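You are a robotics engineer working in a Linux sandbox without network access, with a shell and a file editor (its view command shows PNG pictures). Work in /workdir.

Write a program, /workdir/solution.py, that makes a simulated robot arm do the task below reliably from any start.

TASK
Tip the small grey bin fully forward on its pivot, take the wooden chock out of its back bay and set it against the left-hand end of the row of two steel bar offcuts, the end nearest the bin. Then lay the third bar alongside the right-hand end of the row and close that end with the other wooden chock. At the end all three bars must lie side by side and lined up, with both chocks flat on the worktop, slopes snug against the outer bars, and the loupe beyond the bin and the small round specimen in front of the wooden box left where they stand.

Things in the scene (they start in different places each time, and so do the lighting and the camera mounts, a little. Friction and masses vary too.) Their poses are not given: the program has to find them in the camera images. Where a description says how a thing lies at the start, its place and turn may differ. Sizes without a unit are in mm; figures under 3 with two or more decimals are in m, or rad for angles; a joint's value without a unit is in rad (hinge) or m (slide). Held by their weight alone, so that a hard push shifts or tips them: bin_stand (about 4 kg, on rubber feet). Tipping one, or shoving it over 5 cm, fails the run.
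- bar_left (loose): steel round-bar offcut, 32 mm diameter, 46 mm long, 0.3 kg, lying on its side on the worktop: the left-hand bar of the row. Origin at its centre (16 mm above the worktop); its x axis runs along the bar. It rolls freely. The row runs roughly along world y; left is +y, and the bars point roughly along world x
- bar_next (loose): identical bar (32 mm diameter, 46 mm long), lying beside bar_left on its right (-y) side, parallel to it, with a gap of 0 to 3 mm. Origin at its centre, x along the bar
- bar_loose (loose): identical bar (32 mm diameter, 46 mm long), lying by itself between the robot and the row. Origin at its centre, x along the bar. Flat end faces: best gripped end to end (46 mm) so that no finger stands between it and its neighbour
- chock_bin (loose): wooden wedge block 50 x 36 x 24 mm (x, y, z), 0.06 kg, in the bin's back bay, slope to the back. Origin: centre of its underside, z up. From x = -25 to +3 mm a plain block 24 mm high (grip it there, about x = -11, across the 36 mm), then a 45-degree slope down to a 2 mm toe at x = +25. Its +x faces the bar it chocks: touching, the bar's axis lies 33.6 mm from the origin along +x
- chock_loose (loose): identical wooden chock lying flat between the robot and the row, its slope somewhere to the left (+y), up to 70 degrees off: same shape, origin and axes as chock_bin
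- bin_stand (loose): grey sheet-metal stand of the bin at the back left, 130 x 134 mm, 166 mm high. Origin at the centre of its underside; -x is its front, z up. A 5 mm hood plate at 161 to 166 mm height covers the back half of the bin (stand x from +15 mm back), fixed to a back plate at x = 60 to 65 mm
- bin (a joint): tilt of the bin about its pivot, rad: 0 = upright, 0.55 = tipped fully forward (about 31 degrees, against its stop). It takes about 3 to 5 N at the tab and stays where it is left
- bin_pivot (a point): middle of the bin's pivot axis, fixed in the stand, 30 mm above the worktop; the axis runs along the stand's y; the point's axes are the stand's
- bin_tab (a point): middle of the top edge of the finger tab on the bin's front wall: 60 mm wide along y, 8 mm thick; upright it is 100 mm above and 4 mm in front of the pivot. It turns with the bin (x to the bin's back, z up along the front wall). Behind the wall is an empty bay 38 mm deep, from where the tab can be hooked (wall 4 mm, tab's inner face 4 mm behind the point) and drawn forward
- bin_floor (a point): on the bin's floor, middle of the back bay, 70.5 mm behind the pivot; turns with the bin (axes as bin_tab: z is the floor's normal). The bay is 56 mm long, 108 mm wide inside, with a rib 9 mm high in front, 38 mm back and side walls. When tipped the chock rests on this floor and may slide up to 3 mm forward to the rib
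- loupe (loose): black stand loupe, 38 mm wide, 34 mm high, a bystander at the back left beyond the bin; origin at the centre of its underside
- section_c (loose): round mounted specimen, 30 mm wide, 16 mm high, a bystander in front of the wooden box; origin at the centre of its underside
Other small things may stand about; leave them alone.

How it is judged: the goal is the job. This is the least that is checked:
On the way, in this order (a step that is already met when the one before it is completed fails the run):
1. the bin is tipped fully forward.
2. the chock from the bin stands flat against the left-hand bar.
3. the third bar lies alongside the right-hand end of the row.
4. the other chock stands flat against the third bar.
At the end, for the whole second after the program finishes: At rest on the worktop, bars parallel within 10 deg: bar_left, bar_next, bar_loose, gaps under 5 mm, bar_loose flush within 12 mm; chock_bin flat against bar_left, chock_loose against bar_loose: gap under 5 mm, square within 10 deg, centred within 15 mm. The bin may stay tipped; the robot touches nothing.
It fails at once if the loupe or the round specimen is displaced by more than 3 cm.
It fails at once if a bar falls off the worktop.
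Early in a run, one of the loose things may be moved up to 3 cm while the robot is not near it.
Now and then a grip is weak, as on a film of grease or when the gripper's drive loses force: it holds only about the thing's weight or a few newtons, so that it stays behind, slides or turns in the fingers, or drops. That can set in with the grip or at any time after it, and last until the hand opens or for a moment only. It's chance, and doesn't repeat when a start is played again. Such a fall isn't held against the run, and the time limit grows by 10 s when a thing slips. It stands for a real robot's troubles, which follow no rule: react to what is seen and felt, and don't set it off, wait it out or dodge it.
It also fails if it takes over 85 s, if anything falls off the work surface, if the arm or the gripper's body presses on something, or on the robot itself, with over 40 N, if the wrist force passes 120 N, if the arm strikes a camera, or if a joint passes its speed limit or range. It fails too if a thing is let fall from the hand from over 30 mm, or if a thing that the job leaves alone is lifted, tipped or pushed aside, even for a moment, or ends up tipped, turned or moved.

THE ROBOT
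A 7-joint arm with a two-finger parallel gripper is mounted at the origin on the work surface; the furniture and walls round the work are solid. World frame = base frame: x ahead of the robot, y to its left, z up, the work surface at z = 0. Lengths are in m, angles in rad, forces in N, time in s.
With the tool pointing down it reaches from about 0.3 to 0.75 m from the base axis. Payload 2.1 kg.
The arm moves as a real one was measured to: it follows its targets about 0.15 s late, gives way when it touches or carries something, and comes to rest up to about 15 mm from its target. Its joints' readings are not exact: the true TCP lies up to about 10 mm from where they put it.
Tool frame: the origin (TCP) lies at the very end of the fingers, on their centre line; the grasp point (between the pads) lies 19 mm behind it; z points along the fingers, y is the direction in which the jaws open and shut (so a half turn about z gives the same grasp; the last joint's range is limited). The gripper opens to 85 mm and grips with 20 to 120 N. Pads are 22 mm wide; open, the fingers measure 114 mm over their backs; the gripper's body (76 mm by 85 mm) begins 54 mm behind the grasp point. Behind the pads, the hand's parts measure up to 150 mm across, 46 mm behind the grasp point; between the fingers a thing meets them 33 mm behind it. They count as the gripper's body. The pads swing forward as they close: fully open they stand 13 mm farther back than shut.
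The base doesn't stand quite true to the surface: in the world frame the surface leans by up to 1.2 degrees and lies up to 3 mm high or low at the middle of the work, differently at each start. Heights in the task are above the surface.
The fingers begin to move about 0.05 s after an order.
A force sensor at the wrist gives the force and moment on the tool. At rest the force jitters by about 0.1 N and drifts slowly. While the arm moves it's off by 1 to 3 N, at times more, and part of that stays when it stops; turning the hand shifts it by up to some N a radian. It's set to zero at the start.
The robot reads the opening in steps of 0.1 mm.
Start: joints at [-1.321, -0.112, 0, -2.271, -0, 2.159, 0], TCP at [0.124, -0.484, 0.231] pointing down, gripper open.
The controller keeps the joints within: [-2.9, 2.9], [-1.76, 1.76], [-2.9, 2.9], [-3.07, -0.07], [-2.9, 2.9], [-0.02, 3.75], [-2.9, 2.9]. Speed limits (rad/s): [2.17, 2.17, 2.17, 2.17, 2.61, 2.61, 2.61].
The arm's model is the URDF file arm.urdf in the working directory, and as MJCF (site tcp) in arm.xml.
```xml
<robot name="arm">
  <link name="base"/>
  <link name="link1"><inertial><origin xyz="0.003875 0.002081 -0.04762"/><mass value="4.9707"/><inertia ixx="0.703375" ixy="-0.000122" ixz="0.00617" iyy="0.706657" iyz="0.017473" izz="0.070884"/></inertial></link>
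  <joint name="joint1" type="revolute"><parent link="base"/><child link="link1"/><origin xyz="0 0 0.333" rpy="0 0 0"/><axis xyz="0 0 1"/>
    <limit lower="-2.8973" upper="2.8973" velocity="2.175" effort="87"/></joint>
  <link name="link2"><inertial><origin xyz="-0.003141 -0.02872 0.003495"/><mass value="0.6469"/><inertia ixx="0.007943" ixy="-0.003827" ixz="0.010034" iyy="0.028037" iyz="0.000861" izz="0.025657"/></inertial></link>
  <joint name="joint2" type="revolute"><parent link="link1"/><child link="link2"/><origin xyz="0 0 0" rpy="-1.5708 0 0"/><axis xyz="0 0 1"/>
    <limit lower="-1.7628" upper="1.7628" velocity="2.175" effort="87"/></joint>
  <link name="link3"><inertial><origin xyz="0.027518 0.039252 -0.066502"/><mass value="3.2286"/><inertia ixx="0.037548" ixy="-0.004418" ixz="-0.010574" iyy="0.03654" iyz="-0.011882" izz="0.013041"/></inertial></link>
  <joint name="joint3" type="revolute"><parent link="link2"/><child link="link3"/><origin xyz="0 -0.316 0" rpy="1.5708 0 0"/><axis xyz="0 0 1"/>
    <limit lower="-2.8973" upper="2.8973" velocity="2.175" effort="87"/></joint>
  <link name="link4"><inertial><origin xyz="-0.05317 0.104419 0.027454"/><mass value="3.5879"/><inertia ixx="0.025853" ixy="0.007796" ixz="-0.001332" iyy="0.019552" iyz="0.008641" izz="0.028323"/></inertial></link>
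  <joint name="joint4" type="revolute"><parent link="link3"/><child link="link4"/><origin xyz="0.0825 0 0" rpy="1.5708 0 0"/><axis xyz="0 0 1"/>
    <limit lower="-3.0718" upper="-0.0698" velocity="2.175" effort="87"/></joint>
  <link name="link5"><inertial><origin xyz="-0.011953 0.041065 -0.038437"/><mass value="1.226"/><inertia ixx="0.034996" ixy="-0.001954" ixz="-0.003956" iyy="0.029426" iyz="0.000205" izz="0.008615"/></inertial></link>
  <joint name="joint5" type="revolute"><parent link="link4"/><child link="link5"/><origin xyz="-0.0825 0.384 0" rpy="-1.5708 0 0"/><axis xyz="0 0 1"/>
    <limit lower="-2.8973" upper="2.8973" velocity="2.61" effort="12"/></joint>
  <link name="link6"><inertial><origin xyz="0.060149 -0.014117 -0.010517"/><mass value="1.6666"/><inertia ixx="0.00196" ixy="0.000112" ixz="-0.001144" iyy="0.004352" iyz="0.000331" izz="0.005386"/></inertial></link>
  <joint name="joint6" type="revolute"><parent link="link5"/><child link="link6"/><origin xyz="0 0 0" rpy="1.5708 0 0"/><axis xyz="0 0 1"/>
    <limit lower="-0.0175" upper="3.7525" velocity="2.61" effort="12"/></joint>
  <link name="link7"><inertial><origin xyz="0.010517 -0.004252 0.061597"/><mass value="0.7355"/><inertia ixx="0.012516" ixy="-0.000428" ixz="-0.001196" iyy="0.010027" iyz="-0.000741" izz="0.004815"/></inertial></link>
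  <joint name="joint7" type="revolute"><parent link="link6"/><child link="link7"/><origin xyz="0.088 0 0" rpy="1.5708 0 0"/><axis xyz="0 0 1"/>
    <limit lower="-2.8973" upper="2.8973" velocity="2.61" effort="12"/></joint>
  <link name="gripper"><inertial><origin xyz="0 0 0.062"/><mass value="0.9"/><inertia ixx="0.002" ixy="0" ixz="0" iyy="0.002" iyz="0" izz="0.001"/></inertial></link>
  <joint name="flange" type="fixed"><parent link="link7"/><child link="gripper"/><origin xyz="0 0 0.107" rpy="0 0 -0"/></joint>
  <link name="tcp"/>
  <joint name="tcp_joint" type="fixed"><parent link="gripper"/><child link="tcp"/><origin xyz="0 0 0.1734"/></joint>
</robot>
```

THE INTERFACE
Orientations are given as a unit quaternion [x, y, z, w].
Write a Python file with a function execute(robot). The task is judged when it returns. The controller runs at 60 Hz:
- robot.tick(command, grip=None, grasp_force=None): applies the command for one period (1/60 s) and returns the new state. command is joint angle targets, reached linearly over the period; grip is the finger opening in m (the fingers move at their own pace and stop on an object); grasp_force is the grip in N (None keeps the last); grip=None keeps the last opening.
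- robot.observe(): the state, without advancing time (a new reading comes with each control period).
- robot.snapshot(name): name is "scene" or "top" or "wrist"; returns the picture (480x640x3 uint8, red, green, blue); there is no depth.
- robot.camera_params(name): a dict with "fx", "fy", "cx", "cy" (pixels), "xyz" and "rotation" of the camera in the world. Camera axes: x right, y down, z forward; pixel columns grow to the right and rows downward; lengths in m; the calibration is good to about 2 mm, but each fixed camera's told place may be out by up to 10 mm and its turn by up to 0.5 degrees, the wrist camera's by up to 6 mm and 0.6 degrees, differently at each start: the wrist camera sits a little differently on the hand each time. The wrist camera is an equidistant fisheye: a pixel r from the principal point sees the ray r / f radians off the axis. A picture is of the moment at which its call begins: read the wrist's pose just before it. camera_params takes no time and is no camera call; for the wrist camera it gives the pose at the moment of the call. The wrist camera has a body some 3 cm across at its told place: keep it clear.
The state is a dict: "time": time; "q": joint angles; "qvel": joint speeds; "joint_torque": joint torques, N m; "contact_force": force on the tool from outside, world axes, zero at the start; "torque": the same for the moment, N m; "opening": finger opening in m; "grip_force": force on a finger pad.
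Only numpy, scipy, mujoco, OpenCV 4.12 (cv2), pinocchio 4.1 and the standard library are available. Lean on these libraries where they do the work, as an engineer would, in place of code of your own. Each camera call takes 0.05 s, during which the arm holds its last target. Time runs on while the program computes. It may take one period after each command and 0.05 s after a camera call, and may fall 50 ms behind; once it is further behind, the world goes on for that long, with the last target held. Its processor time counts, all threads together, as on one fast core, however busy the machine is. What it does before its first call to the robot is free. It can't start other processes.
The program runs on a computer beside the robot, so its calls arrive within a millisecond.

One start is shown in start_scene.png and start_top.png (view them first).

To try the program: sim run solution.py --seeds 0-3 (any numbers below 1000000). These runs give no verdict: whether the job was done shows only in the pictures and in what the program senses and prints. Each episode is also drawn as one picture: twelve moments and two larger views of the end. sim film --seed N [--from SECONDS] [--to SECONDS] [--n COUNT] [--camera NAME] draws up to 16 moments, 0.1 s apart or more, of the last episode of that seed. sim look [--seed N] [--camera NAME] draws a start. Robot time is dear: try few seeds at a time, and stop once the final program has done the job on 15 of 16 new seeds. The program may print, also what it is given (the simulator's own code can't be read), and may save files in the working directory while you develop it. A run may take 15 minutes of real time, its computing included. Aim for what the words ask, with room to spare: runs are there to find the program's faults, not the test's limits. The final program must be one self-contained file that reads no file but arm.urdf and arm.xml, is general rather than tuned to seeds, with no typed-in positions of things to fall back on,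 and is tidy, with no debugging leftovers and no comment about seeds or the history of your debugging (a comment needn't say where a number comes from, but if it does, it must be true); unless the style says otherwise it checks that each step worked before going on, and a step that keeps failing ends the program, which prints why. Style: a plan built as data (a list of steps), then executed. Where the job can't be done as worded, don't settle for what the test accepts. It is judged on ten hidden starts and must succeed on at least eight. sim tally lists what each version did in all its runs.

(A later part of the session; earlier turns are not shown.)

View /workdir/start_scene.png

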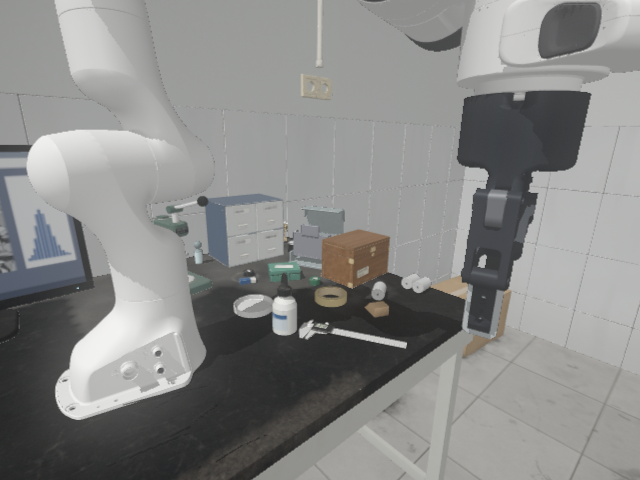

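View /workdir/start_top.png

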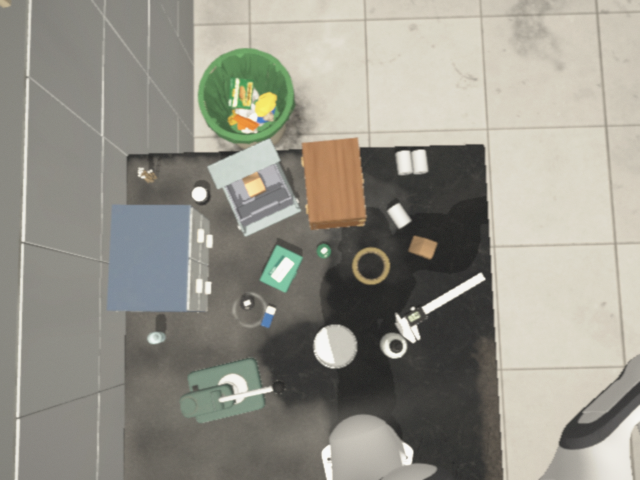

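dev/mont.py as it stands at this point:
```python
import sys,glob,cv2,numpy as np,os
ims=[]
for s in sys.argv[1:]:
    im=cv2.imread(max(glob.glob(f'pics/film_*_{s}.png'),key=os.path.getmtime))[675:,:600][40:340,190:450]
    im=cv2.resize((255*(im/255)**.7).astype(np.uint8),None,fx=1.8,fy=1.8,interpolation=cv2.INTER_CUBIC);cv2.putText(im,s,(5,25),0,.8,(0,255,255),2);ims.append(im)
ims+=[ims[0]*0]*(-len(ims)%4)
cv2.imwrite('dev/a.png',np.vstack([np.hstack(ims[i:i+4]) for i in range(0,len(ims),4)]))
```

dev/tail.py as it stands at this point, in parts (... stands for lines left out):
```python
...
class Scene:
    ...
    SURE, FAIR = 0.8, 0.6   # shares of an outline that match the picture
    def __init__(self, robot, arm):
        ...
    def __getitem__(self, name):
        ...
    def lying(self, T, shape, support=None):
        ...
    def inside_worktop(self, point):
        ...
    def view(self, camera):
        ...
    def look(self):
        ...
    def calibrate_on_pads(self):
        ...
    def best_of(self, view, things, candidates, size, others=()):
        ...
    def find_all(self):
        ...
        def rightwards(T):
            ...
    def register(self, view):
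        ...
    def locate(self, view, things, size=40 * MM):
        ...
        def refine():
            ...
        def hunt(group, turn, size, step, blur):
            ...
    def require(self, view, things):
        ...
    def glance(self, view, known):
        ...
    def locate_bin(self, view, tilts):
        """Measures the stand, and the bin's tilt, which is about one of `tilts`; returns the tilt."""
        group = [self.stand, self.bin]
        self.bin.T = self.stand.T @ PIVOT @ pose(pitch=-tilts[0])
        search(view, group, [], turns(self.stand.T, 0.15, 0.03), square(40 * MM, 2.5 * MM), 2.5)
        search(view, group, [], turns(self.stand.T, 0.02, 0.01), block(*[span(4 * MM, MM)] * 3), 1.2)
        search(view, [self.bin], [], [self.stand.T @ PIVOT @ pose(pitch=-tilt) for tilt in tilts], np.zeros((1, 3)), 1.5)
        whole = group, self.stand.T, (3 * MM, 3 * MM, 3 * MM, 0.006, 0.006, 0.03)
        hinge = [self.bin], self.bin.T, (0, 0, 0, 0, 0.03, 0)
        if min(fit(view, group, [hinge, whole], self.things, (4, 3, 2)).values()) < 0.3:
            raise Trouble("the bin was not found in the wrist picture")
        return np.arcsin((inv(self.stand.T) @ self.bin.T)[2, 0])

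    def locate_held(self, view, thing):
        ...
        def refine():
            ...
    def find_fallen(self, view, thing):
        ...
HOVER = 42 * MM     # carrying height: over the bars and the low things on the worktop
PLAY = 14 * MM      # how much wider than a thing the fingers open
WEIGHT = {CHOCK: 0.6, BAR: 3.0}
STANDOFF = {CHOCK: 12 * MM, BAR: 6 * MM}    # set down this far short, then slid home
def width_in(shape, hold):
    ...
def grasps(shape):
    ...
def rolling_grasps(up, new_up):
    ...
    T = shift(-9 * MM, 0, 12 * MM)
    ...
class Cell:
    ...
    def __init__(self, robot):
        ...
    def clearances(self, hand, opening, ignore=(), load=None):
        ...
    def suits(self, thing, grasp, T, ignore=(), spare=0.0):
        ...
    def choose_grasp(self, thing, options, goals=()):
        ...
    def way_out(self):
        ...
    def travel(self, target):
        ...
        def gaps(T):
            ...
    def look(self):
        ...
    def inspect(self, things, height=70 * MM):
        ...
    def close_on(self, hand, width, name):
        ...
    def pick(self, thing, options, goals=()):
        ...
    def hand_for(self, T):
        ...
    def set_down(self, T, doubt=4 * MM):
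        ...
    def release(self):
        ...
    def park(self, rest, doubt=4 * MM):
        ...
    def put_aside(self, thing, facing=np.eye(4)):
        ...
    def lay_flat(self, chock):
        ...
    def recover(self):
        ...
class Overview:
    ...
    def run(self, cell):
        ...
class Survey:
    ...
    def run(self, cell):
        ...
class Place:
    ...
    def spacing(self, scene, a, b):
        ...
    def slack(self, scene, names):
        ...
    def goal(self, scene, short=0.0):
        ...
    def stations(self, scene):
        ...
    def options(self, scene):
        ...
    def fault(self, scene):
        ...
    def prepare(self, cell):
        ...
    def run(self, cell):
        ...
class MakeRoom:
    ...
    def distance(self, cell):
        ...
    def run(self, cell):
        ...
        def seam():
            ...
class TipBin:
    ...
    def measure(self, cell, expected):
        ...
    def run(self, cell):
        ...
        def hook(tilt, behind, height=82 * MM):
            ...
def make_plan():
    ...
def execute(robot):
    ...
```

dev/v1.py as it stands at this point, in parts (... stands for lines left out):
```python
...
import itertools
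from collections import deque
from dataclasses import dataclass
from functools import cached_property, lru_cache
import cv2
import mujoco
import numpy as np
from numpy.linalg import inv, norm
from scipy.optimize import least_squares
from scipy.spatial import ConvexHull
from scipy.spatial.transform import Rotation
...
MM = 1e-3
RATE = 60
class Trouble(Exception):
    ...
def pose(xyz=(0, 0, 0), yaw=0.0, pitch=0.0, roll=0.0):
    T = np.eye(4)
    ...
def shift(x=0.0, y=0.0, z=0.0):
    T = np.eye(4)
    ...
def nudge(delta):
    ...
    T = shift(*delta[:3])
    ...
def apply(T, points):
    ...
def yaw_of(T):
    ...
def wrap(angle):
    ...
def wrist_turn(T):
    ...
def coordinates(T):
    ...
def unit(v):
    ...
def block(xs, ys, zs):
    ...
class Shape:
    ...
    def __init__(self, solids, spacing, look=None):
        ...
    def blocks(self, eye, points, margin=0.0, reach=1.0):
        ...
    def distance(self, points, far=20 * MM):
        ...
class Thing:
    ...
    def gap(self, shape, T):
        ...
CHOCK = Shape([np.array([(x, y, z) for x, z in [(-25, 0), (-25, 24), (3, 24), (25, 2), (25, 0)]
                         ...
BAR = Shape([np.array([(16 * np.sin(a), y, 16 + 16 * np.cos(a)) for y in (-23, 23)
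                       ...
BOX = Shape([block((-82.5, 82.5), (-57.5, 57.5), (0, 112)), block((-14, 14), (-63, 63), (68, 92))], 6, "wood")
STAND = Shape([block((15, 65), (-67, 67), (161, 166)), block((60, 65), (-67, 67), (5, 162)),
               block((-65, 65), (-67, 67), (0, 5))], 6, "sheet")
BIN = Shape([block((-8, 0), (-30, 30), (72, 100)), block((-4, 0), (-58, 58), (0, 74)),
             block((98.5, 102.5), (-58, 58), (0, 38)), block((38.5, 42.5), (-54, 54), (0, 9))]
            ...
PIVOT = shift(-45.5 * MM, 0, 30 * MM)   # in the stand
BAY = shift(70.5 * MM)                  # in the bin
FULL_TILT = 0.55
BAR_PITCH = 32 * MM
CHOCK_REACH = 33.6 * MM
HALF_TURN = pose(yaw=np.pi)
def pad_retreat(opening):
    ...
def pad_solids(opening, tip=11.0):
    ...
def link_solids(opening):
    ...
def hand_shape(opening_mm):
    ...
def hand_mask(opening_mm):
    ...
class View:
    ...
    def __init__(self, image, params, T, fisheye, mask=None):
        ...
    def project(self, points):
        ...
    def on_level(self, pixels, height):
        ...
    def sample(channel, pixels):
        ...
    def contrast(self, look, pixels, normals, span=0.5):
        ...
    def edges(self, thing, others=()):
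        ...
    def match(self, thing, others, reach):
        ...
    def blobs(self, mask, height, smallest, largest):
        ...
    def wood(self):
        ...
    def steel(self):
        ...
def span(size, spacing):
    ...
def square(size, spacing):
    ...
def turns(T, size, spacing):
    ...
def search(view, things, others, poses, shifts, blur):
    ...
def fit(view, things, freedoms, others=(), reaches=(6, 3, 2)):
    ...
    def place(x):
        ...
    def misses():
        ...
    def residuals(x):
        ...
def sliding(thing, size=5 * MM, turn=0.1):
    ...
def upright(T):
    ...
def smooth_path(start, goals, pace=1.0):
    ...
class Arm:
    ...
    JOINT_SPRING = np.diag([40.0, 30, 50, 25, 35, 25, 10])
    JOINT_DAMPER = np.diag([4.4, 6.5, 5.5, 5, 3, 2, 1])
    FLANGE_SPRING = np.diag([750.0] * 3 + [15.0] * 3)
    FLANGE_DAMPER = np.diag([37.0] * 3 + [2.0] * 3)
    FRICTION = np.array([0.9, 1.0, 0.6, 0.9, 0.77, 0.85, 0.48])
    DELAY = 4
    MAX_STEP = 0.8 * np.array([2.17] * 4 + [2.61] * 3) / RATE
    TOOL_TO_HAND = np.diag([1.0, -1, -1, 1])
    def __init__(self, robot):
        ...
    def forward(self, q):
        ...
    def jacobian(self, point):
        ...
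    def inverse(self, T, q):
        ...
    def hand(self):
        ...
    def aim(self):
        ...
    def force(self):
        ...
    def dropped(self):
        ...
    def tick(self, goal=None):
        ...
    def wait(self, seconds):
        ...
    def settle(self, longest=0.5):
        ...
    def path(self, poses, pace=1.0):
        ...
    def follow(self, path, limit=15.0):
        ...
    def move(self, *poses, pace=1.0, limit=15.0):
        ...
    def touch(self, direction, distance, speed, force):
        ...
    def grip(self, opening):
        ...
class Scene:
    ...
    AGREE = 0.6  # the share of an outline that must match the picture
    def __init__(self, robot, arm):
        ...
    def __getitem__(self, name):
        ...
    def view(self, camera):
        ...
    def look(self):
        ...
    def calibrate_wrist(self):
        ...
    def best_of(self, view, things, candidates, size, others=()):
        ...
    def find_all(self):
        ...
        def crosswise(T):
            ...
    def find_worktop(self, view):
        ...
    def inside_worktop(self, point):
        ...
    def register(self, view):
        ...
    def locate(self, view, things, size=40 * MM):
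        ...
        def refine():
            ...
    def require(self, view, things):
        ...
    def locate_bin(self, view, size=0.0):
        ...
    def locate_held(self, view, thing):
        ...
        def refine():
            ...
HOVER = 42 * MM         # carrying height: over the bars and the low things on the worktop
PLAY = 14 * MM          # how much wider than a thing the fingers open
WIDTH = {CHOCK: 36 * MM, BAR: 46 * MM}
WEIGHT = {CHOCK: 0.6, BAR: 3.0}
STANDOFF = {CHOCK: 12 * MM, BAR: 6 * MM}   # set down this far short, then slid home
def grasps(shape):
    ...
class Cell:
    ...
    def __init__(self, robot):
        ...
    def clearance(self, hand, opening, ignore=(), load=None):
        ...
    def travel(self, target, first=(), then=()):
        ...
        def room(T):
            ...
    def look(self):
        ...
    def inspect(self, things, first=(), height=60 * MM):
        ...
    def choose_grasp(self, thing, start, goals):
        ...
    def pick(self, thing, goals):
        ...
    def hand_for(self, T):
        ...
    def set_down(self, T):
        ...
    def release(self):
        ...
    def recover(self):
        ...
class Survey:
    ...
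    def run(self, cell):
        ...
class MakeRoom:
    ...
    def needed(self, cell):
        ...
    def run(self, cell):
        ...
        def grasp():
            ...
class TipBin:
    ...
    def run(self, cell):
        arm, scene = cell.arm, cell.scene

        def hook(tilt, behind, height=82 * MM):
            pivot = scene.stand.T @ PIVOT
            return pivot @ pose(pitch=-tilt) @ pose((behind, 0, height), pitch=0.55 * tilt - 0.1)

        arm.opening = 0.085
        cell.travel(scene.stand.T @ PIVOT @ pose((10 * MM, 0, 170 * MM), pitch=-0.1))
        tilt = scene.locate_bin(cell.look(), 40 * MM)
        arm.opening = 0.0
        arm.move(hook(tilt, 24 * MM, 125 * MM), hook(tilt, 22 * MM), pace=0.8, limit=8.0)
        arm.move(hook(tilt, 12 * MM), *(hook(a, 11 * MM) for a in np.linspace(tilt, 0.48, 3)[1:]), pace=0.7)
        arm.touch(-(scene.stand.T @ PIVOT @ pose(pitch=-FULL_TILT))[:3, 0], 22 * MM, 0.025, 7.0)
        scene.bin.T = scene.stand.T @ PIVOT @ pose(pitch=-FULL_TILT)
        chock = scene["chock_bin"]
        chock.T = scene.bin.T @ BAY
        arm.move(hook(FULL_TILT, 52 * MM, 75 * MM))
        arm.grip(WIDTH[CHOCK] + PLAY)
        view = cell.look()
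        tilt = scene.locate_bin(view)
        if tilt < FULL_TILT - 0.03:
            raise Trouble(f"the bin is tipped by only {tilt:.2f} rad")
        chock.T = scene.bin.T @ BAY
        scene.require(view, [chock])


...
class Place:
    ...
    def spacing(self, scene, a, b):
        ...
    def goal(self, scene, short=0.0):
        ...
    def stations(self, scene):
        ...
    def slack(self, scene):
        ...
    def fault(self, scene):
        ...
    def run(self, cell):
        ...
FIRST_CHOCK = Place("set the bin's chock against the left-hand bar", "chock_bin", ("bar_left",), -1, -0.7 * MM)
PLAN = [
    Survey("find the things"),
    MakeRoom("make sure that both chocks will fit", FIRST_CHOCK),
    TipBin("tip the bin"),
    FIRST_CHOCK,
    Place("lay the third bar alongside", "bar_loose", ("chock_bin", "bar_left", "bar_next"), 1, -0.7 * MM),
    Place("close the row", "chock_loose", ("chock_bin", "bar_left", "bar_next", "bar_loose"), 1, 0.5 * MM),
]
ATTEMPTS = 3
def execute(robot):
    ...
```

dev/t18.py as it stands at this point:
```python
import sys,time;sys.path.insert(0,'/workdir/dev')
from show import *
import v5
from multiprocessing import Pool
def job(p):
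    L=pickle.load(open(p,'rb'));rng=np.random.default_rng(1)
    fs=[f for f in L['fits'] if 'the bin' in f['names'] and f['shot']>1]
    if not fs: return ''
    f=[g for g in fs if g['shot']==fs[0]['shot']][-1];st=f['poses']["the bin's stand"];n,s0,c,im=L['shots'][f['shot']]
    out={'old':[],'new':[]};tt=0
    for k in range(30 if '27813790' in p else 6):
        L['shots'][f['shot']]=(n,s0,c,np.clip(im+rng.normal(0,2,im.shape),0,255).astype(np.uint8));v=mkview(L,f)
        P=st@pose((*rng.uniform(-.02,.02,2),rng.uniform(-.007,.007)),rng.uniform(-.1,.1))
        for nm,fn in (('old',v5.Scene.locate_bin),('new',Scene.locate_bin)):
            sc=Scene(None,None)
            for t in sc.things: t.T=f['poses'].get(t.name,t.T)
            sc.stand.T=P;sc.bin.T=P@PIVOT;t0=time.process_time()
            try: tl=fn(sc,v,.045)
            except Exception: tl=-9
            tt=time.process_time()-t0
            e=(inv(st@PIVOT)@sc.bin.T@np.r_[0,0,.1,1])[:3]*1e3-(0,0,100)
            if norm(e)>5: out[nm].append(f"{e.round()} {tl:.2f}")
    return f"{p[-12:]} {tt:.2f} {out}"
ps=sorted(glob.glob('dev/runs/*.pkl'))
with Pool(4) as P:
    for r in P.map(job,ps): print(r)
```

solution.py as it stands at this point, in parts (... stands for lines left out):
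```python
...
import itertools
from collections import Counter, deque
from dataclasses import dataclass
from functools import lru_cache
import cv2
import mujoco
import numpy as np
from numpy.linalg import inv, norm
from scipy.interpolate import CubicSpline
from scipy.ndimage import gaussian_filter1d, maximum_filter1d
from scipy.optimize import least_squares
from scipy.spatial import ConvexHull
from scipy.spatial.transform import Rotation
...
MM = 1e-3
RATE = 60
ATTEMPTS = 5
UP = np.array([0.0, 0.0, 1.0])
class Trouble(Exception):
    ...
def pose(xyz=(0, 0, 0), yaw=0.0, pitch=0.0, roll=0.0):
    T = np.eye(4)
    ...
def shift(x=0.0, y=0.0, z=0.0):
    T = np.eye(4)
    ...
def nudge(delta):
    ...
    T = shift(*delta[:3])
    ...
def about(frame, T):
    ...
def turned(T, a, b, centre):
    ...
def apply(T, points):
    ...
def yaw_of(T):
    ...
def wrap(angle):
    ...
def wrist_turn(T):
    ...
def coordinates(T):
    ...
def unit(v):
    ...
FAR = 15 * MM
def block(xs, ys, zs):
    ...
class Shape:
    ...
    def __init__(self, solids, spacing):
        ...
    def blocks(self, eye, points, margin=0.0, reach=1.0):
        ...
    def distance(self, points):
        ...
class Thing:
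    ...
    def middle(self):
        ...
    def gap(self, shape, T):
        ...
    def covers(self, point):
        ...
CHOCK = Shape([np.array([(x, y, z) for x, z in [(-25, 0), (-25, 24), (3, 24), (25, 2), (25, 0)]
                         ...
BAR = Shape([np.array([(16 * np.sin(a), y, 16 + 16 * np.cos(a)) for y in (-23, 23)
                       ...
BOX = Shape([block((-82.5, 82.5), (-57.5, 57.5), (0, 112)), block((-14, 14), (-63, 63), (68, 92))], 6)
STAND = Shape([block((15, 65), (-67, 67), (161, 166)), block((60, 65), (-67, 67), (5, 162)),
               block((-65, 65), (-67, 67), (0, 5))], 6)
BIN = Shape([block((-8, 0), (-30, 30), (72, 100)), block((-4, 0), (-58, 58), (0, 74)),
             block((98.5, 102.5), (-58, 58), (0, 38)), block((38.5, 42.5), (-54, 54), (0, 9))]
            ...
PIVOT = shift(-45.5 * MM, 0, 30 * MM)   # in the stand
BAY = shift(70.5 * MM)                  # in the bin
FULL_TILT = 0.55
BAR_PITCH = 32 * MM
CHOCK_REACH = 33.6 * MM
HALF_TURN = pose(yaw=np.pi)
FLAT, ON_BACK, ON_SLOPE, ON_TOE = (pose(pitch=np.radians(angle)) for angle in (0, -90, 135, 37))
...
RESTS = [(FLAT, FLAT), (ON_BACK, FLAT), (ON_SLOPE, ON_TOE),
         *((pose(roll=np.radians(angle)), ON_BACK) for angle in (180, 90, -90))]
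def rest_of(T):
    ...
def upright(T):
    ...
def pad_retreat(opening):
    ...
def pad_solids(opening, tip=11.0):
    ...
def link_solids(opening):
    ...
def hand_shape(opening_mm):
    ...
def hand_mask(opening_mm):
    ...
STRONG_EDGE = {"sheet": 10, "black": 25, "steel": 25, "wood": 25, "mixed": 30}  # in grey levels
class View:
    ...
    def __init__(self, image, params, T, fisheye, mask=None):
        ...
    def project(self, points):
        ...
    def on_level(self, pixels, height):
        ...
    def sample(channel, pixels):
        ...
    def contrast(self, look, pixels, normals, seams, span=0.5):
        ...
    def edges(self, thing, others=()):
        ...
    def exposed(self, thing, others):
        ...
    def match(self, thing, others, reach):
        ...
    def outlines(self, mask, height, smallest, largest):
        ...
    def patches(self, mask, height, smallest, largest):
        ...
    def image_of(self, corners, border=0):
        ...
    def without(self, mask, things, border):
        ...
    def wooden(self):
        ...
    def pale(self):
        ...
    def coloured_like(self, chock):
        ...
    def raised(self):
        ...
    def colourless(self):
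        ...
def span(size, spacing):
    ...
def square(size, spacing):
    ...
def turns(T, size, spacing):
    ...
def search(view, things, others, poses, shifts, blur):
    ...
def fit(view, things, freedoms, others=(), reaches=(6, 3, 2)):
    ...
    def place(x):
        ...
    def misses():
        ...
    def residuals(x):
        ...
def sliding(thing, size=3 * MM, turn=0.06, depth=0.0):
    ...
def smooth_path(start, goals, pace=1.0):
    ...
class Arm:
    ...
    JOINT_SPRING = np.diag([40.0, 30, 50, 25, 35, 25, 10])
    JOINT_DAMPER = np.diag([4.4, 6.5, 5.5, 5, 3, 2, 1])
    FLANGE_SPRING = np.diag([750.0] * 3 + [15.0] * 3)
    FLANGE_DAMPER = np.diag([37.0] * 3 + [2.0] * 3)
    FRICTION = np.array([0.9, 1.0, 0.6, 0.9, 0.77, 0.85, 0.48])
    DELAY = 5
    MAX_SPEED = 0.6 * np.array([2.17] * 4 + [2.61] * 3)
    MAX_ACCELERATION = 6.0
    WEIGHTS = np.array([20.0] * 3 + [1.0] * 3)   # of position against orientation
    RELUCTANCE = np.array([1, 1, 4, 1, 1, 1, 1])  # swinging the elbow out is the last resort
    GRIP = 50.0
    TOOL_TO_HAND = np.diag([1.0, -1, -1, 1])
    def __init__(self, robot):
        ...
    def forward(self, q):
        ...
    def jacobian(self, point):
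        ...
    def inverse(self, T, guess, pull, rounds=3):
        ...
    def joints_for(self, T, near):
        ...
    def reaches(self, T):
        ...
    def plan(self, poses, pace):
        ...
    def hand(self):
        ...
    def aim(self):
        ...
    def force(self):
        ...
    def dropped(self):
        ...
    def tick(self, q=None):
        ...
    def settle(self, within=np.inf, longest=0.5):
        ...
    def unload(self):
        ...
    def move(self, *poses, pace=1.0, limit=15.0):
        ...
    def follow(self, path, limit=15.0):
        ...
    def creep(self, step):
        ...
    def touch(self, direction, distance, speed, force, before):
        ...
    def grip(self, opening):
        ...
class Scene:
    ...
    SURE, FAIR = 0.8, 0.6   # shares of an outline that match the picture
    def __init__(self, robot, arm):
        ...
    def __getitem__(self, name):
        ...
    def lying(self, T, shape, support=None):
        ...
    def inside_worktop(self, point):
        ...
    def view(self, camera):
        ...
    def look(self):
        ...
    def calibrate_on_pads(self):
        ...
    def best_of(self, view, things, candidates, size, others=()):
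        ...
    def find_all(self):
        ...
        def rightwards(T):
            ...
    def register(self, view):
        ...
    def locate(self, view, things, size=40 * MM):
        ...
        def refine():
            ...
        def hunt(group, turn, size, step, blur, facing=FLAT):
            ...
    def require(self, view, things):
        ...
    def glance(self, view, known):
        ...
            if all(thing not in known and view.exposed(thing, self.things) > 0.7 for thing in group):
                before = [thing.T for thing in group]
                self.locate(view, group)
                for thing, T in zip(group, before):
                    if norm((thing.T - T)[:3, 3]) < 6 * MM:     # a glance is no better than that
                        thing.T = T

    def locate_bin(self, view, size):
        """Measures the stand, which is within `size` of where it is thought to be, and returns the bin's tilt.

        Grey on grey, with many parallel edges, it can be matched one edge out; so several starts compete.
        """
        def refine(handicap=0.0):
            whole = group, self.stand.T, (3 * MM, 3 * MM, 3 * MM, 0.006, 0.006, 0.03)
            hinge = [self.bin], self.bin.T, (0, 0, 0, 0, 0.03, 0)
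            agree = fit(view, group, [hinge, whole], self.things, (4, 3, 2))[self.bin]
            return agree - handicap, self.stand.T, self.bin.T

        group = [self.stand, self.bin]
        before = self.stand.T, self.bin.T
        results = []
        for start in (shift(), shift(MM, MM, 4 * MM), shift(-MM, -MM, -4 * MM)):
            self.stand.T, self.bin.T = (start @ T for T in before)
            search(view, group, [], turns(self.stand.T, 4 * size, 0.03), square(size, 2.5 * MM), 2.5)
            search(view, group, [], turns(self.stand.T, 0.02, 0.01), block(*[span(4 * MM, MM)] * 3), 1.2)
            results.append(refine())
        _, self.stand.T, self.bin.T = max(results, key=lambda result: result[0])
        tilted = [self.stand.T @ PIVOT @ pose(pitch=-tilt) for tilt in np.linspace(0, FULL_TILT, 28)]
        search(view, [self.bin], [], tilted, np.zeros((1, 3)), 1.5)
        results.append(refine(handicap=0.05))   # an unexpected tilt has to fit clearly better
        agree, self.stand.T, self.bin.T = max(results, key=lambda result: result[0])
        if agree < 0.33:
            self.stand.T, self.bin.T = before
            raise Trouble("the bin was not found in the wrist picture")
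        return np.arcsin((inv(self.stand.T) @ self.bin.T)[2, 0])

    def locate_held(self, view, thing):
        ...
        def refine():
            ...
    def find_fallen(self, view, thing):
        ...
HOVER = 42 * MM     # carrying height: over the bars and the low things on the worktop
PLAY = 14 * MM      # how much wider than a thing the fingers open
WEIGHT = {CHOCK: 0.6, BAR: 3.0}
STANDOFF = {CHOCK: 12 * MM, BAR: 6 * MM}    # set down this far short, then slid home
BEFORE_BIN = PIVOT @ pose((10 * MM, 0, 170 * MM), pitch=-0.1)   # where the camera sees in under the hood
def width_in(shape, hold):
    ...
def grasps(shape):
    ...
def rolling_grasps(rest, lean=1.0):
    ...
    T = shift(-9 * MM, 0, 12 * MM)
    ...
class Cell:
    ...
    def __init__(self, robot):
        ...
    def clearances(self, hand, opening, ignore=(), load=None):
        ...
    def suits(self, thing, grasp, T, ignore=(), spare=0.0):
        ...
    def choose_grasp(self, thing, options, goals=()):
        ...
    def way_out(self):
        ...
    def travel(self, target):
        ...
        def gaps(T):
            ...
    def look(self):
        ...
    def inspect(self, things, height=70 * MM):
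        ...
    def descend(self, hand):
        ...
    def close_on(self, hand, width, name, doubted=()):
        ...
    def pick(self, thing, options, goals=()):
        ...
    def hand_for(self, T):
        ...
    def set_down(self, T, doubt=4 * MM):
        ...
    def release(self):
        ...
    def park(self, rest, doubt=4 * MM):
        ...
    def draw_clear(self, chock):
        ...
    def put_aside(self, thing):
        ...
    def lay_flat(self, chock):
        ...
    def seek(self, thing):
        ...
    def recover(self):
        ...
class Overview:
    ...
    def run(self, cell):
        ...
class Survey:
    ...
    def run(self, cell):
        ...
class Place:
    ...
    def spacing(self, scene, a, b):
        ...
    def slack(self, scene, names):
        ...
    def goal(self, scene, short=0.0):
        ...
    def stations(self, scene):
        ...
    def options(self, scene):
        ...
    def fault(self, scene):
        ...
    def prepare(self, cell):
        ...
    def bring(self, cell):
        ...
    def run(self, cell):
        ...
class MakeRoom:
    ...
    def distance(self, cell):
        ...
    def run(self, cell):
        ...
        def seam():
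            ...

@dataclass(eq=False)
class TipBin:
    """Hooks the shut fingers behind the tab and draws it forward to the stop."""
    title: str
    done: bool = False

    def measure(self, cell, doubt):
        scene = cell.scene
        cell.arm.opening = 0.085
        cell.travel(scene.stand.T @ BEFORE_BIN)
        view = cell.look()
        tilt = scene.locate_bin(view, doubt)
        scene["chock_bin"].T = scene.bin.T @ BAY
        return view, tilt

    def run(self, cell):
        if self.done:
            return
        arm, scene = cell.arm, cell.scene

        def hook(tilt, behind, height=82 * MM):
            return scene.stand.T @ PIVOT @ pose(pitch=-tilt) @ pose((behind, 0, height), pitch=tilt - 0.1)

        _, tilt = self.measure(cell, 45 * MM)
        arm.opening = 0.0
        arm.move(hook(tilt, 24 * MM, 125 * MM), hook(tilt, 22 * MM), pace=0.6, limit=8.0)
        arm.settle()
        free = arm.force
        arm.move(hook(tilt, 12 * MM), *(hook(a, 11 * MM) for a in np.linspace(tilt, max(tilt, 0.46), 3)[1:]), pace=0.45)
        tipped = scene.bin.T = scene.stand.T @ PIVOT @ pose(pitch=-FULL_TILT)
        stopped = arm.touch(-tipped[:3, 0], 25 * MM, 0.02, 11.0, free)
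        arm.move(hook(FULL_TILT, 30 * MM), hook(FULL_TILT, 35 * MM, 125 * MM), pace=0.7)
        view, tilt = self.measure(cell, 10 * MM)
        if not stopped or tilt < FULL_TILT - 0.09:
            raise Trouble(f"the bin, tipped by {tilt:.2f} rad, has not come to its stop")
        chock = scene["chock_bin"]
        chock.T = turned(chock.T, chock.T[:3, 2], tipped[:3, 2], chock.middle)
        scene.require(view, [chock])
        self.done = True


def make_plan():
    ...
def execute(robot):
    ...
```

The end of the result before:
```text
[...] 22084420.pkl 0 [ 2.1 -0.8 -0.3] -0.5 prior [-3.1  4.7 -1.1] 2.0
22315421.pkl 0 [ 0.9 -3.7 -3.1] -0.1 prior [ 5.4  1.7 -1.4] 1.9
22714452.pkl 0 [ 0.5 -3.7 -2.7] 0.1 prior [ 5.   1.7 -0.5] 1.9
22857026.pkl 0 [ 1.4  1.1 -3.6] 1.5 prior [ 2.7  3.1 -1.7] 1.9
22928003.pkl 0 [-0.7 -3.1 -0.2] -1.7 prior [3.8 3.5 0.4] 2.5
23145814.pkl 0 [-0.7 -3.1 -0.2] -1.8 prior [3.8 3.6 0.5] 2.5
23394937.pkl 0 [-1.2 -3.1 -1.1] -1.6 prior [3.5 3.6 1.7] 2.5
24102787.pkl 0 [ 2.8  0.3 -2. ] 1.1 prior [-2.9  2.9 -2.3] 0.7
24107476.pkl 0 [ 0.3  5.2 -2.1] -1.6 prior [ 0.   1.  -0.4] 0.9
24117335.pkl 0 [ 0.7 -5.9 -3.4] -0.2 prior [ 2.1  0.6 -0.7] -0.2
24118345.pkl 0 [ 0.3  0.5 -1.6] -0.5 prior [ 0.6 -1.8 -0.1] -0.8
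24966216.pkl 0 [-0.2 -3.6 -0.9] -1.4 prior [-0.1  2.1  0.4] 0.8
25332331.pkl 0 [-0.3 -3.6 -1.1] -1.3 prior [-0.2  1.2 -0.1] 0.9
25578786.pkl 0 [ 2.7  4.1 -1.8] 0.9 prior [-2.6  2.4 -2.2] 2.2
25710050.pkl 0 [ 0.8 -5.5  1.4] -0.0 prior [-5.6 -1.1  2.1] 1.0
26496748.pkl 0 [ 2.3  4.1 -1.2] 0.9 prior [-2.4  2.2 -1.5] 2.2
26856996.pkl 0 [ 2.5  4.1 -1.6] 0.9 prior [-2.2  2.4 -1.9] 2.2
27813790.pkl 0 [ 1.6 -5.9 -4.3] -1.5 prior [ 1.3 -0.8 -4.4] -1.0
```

```bash
cd /workdir && python3 - <<'E'
s=open('solution.py').read()
def rep(a,b,n=1):
    global s
    assert s.count(a)==n,(s.count(a),a)
    s=s.replace(a,b)
rep('turns(self.stand.T, 4 * size, 0.03)','turns(self.stand.T, 0.15, 0.03)')
rep('''    def locate_bin(self, view, size):
        """Measures the stand, which is within `size` of where it is thought to be, and returns the bin's tilt.

        Grey on grey, with many parallel edges, it can be matched one edge out; so several starts compete.
        """''','''    def locate_bin(self, view):
        """Measures the stand and the bin, with the chock still in it, and returns the bin's tilt.

        Grey on grey, with many parallel edges, the bin is easily matched one edge out. So the chock, which
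        stands out, narrows the search, and several starts compete.
        """''')
rep('''        group = [self.stand, self.bin]
        before = self.stand.T, self.bin.T
        results = []
        for start in (shift(), shift(MM, MM, 4 * MM), shift(-MM, -MM, -4 * MM)):
            self.stand.T, self.bin.T = (start @ T for T in before)
''','''        group, chock = [self.stand, self.bin], self["chock_bin"]
        before = self.stand.T, self.bin.T
        chock.T = expected = self.bin.T @ BAY
        size = 45 * MM if self.locate(view, [chock]) else 10 * MM
        moved = shift(*(chock.T - expected)[:2, 3])
        results = []
        for start in (shift(), shift(MM, MM, 4 * MM), shift(-MM, -MM, -4 * MM)):
            self.stand.T, self.bin.T = (start @ moved @ T for T in before)
''')
rep('def measure(self, cell, doubt):','def measure(self, cell):')
rep('scene.locate_bin(view, doubt)','scene.locate_bin(view)')
rep('self.measure(cell, 45 * MM)','self.measure(cell)')
rep('self.measure(cell, 10 * MM)','self.measure(cell)')
open('solution.py','w').write(s)
s=open('dev/t18.py').read()
s=s.replace("""    f=[g for g in fs if g['shot']==fs[0]['shot']][-1];""","""    f=[g for g in fs if g['shot']==fs[0]['shot']+K][-1];""").replace("def job(p):","def job(a):\n    p,K=a").replace("P.map(job,ps)","P.map(job,[(p,K) for p in ps[1:] for K in (0,1)])")
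s=s.replace("(('old',v5.Scene.locate_bin),('new',Scene.locate_bin))","(('new',Scene.locate_bin),)").replace("fn(sc,v,.045)","fn(sc,v)")
s=s.replace("sc.bin.T=P@PIVOT;","sc.bin.T=P@PIVOT@pose(pitch=-.55*K);").replace("inv(st@PIVOT)","inv(st@PIVOT@pose(pitch=-.55*K))").replace("rng.uniform(-.02,.02,2)","rng.uniform(-.028,.028,2)*(.2 if K else 1)").replace("rng.uniform(-.1,.1)","rng.uniform(-.1,.1)*(.2 if K else 1)").replace("if norm(e)>5:","if norm(e)>6 or tl<.47*K-.1*(1-K):")
s=s.replace("""f"{p[-12:]} {tt""","""f"{p[-12:]} {K} {tt""")
open('dev/t18.py','w').write(s)
E
python3 dev/t18.py > dev/t18.out; grep -c "new': \[\]" dev/t18.out; grep -v "new': \[\]" dev/t18.out | grep . | cut -c1-260; tail -2 dev/t18.out; awk 'length>120{print FNR}' solution.py
```

```text
60
27813790.pkl 0 1.28 {'old': [], 'new': []}
27813790.pkl 1 0.94 {'old': [], 'new': []}
```

```bash
cd /workdir && md5sum solution.py; sim run solution.py --seeds 400-403 | grep -v "drawn\|printed"
```

```text
b5f7363864fb1049c91f82ee62ef081a  solution.py
seed 400: ran (66.91 s, 2.16 s of it while the program computed)
  peaks (forces smoothed over 0.04 s; joint_speed as a share of its limit): {'wrist_N': 12.06, 'joint_speed': 0.61}
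    28.3 s, trying to set the bin's chock against the left-hand bar: chock_bin is 7.2 mm from bar_left, 0.9 mm out of line and 1 degrees askew
    the row is slid 20 mm to the left
    43.9 s, trying to lay the third bar alongside: the load slipped out of the fingers
    Done after 65.6 s.
seed 401: ran (50.75 s, 1.58 s of it while the program computed)
  peaks (forces smoothed over 0.04 s; joint_speed as a share of its limit): {'wrist_N': 12.62, 'joint_speed': 0.6}
    Done after 49.4 s.
seed 402: ran (49.08 s, 1.48 s of it while the program computed)
  peaks (forces smoothed over 0.04 s; joint_speed as a share of its limit): {'wrist_N': 12.3, 'joint_speed': 0.6}
    Done after 47.7 s.
seed 403: ran (50.89 s, 2.17 s of it while the program computed)
  peaks (forces smoothed over 0.04 s; joint_speed as a share of its limit): {'wrist_N': 12.47, 'joint_speed': 0.62}
    Done after 49.3 s.
4 run
```

```bash
cd /workdir && sim film --seed 400 --from 24 --to 42 --n 16 --camera wrist; sim run solution.py --seeds 404-407 | grep -v "drawn\|printed"
```

View /workdir/pics/part_3_400.png

```text
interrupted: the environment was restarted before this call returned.
```

```text
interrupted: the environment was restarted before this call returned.
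```

Call bash:
```json
{"restart": true}
```

```bash
cd /workdir; md5sum solution.py; python3 -m py_compile solution.py && echo compiles; ls -t pics | head -8; pgrep -af "sim " | head; timeout 30 sim tally | tail -14
```

```text
b5f7363864fb1049c91f82ee62ef081a  solution.py
compiles
part_3_400.png
film_57_403.png
film_57_402.png
film_57_401.png
film_57_400.png
film_53_305.png
part_2_305.png
film_52_307.png
versions 1-6: 20 runs
version 7, dev/inj2.py: 1 runs, on seeds 6; peak wrist force 13 N, highest fall 54 mm, largest shift of a thing to be left alone 0 mm
version 8, dev/inj3.py: 1 runs, on seeds 7; peak wrist force 12 N, highest fall 22 mm, largest shift of a thing to be left alone 0 mm
version 9, dev/inj4.py: 6 runs, on seeds 3,6,8; peak wrist force 13 N, highest fall 95 mm, largest shift of a thing to be left alone 0 mm
version 10, dev/inj5.py: 1 runs, on seeds 1; peak wrist force 6 N, highest fall 0 mm, largest shift of a thing to be left alone 0 mm
version 11, dev/inj5.py: 1 runs, on seeds 1; peak wrist force 6 N, highest fall 0 mm, largest shift of a thing to be left alone 0 mm
version 12, solution.py: 8 runs, on seeds 200-207; peak wrist force 13 N, highest fall 0 mm, largest shift of a thing to be left alone 0 mm
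version 13, dev/inj6.py: 2 runs, on seeds 204; peak wrist force 12 N, highest fall 0 mm, largest shift of a thing to be left alone 0 mm
version 14, dev/inj7.py: 2 runs, on seeds 205-206; peak wrist force 12 N, highest fall 30 mm, largest shift of a thing to be left alone 0 mm
version 15, dev/inj8.py: 2 runs, on seeds 205; peak wrist force 32 N, highest fall 25 mm, largest shift of a thing to be left alone 0 mm
version 16, solution.py: 8 runs, on seeds 300-307; peak wrist force 31 N, highest fall 14 mm, largest shift of a thing to be left alone 0 mm
version 17, dev/short.py: 1 runs, on seeds 305; peak wrist force 12 N, highest fall 0 mm, largest shift of a thing to be left alone 0 mm
version 18, solution.py as it stands: 8 runs, on seeds 400-407; peak wrist force 13 N, highest fall 0 mm, largest shift of a thing to be left alone 0 mm
```

```bash
cd /workdir && grep -l "seed 404" /tmp/bash_jobs.*/*/stdout 2>/dev/null | head -2 | xargs -r cat; nproc; timeout 400 sim run solution.py --seeds 404-407 > dev/v404.out 2>&1; grep -v "drawn\|printed" dev/v404.out
```

View /workdir/pics/part_3_400.png

```text
4
seed 404: ran (52.37 s, 2.3 s of it while the program computed)
  peaks (forces smoothed over 0.04 s; joint_speed as a share of its limit): {'wrist_N': 12.38, 'joint_speed': 0.6}
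    40.1 s, trying to close the row with the other chock: the load slipped out of the fingers
    Done after 50.7 s.
seed 405: ran (48.83 s, 1.85 s of it while the program computed)
  peaks (forces smoothed over 0.04 s; joint_speed as a share of its limit): {'wrist_N': 12.81, 'joint_speed': 0.61}
    Done after 47.4 s.
seed 406: ran (49.23 s, 1.55 s of it while the program computed)
  peaks (forces smoothed over 0.04 s; joint_speed as a share of its limit): {'wrist_N': 12.59, 'joint_speed': 0.62}
    Done after 47.9 s.
seed 407: ran (55.86 s, 2.19 s of it while the program computed)
  peaks (forces smoothed over 0.04 s; joint_speed as a share of its limit): {'wrist_N': 12.52, 'joint_speed': 0.6}
    the row is slid 35 mm to the right
    Done after 54.1 s.
4 run
```

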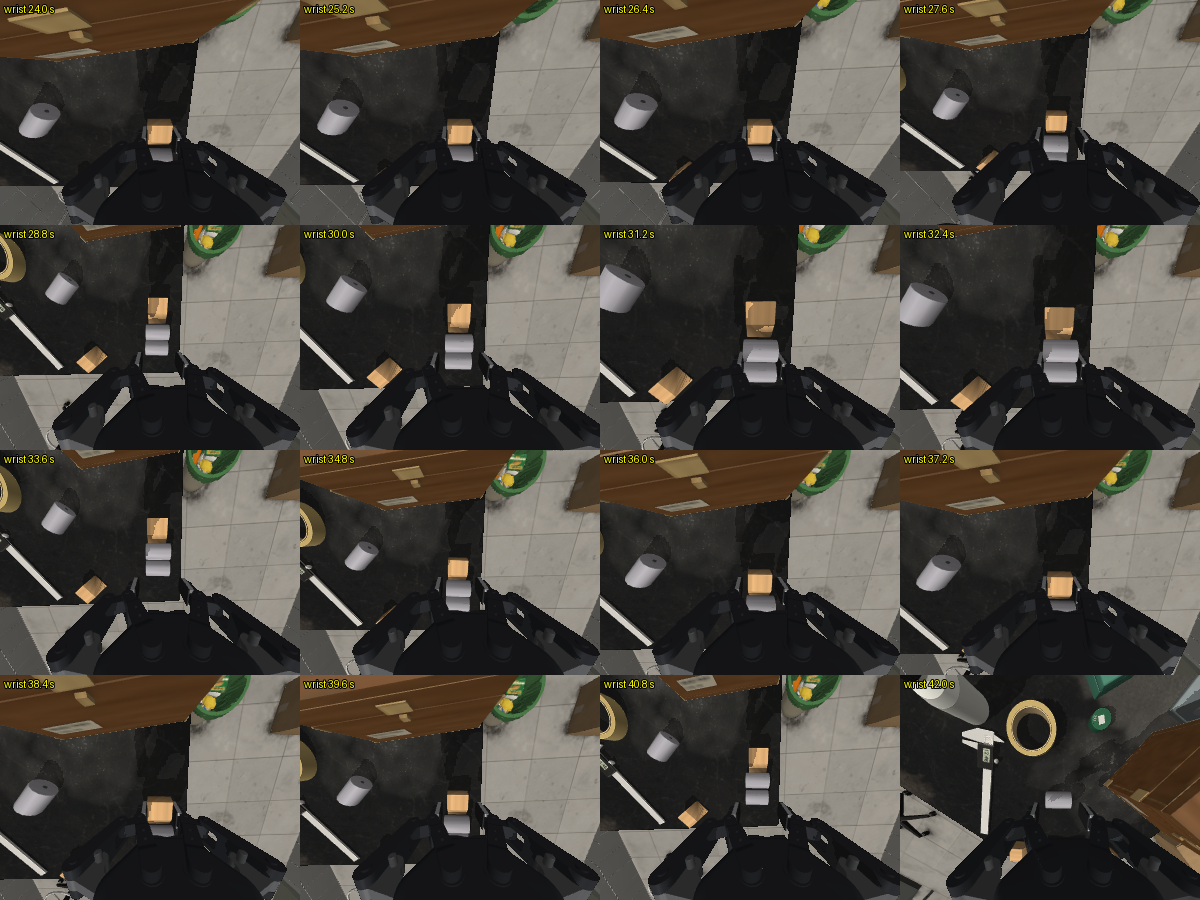

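```bash
cd /workdir && timeout 330 sim run solution.py --seeds 408-411 > dev/v408.out 2>&1; grep -v "drawn\|printed" dev/v408.out; timeout 15 python3 dev/mont.py $(for s in $(seq 400 411); do ls pics/film_*_$s.png >/dev/null 2>&1 && echo $s; done); timeout 10 sim tally | tail -1; md5sum solution.py
```

View /workdir/dev/a.png

```text
seed 408: ran (50.5 s, 2.12 s of it while the program computed)
  peaks (forces smoothed over 0.04 s; joint_speed as a share of its limit): {'wrist_N': 11.93, 'joint_speed': 0.61}
    Done after 48.8 s.
seed 409: ran (54.71 s, 1.81 s of it while the program computed)
  peaks (forces smoothed over 0.04 s; joint_speed as a share of its limit): {'wrist_N': 12.28, 'joint_speed': 0.59}
    the row is slid 35 mm to the right
    Done after 53.4 s.
seed 410: ran (49.38 s, 2.2 s of it while the program computed)
  peaks (forces smoothed over 0.04 s; joint_speed as a share of its limit): {'wrist_N': 11.76, 'joint_speed': 0.61}
    Done after 47.6 s.
seed 411: ran (3.0 s)
  peaks (forces smoothed over 0.04 s; joint_speed as a share of its limit): {'wrist_N': 0.06, 'joint_speed': 0.0}
    0.1 s, trying to find the things: the bin's stand was not found in the top picture
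    0.5 s, trying to find the things: the bin's stand was not found in the top picture
    0.8 s, trying to find the things: the bin's stand was not found in the top picture
    1.2 s, trying to find the things: the bin's stand was not found in the top picture
    1.6 s, trying to find the things: the bin's stand was not found in the top picture
    Stopped: could not find the things in 5 attempts.
4 run
version 18, solution.py as it stands: 16 runs, on seeds 400-411; peak wrist force 13 N, highest fall 0 mm, largest shift of a thing to be left alone 0 mm
b5f7363864fb1049c91f82ee62ef081a  solution.py
```

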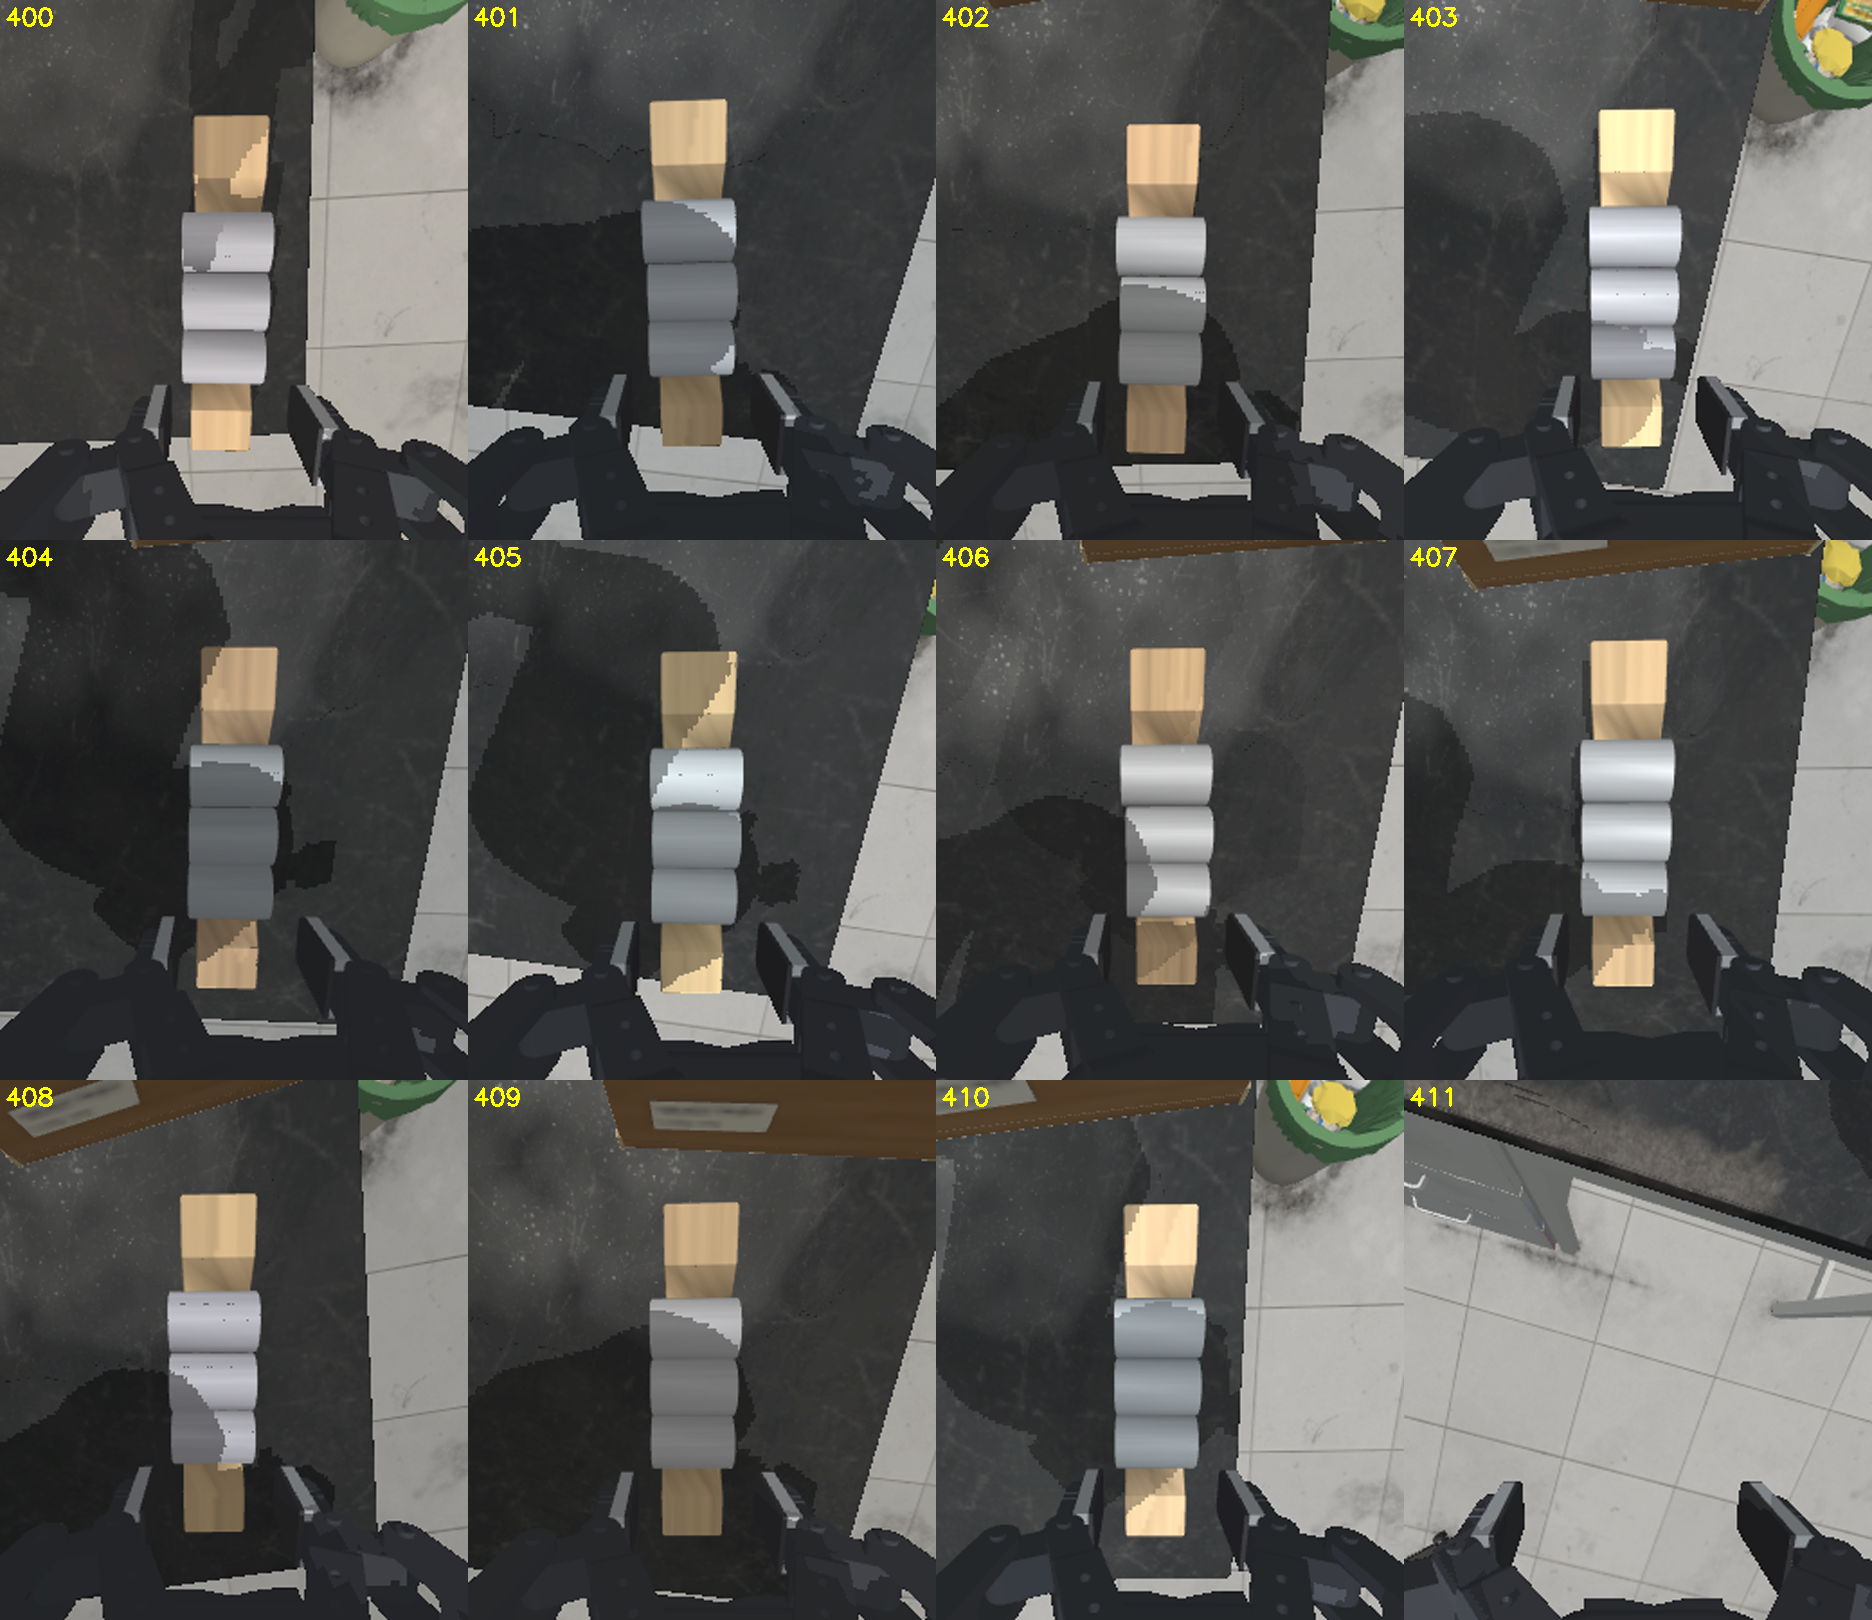

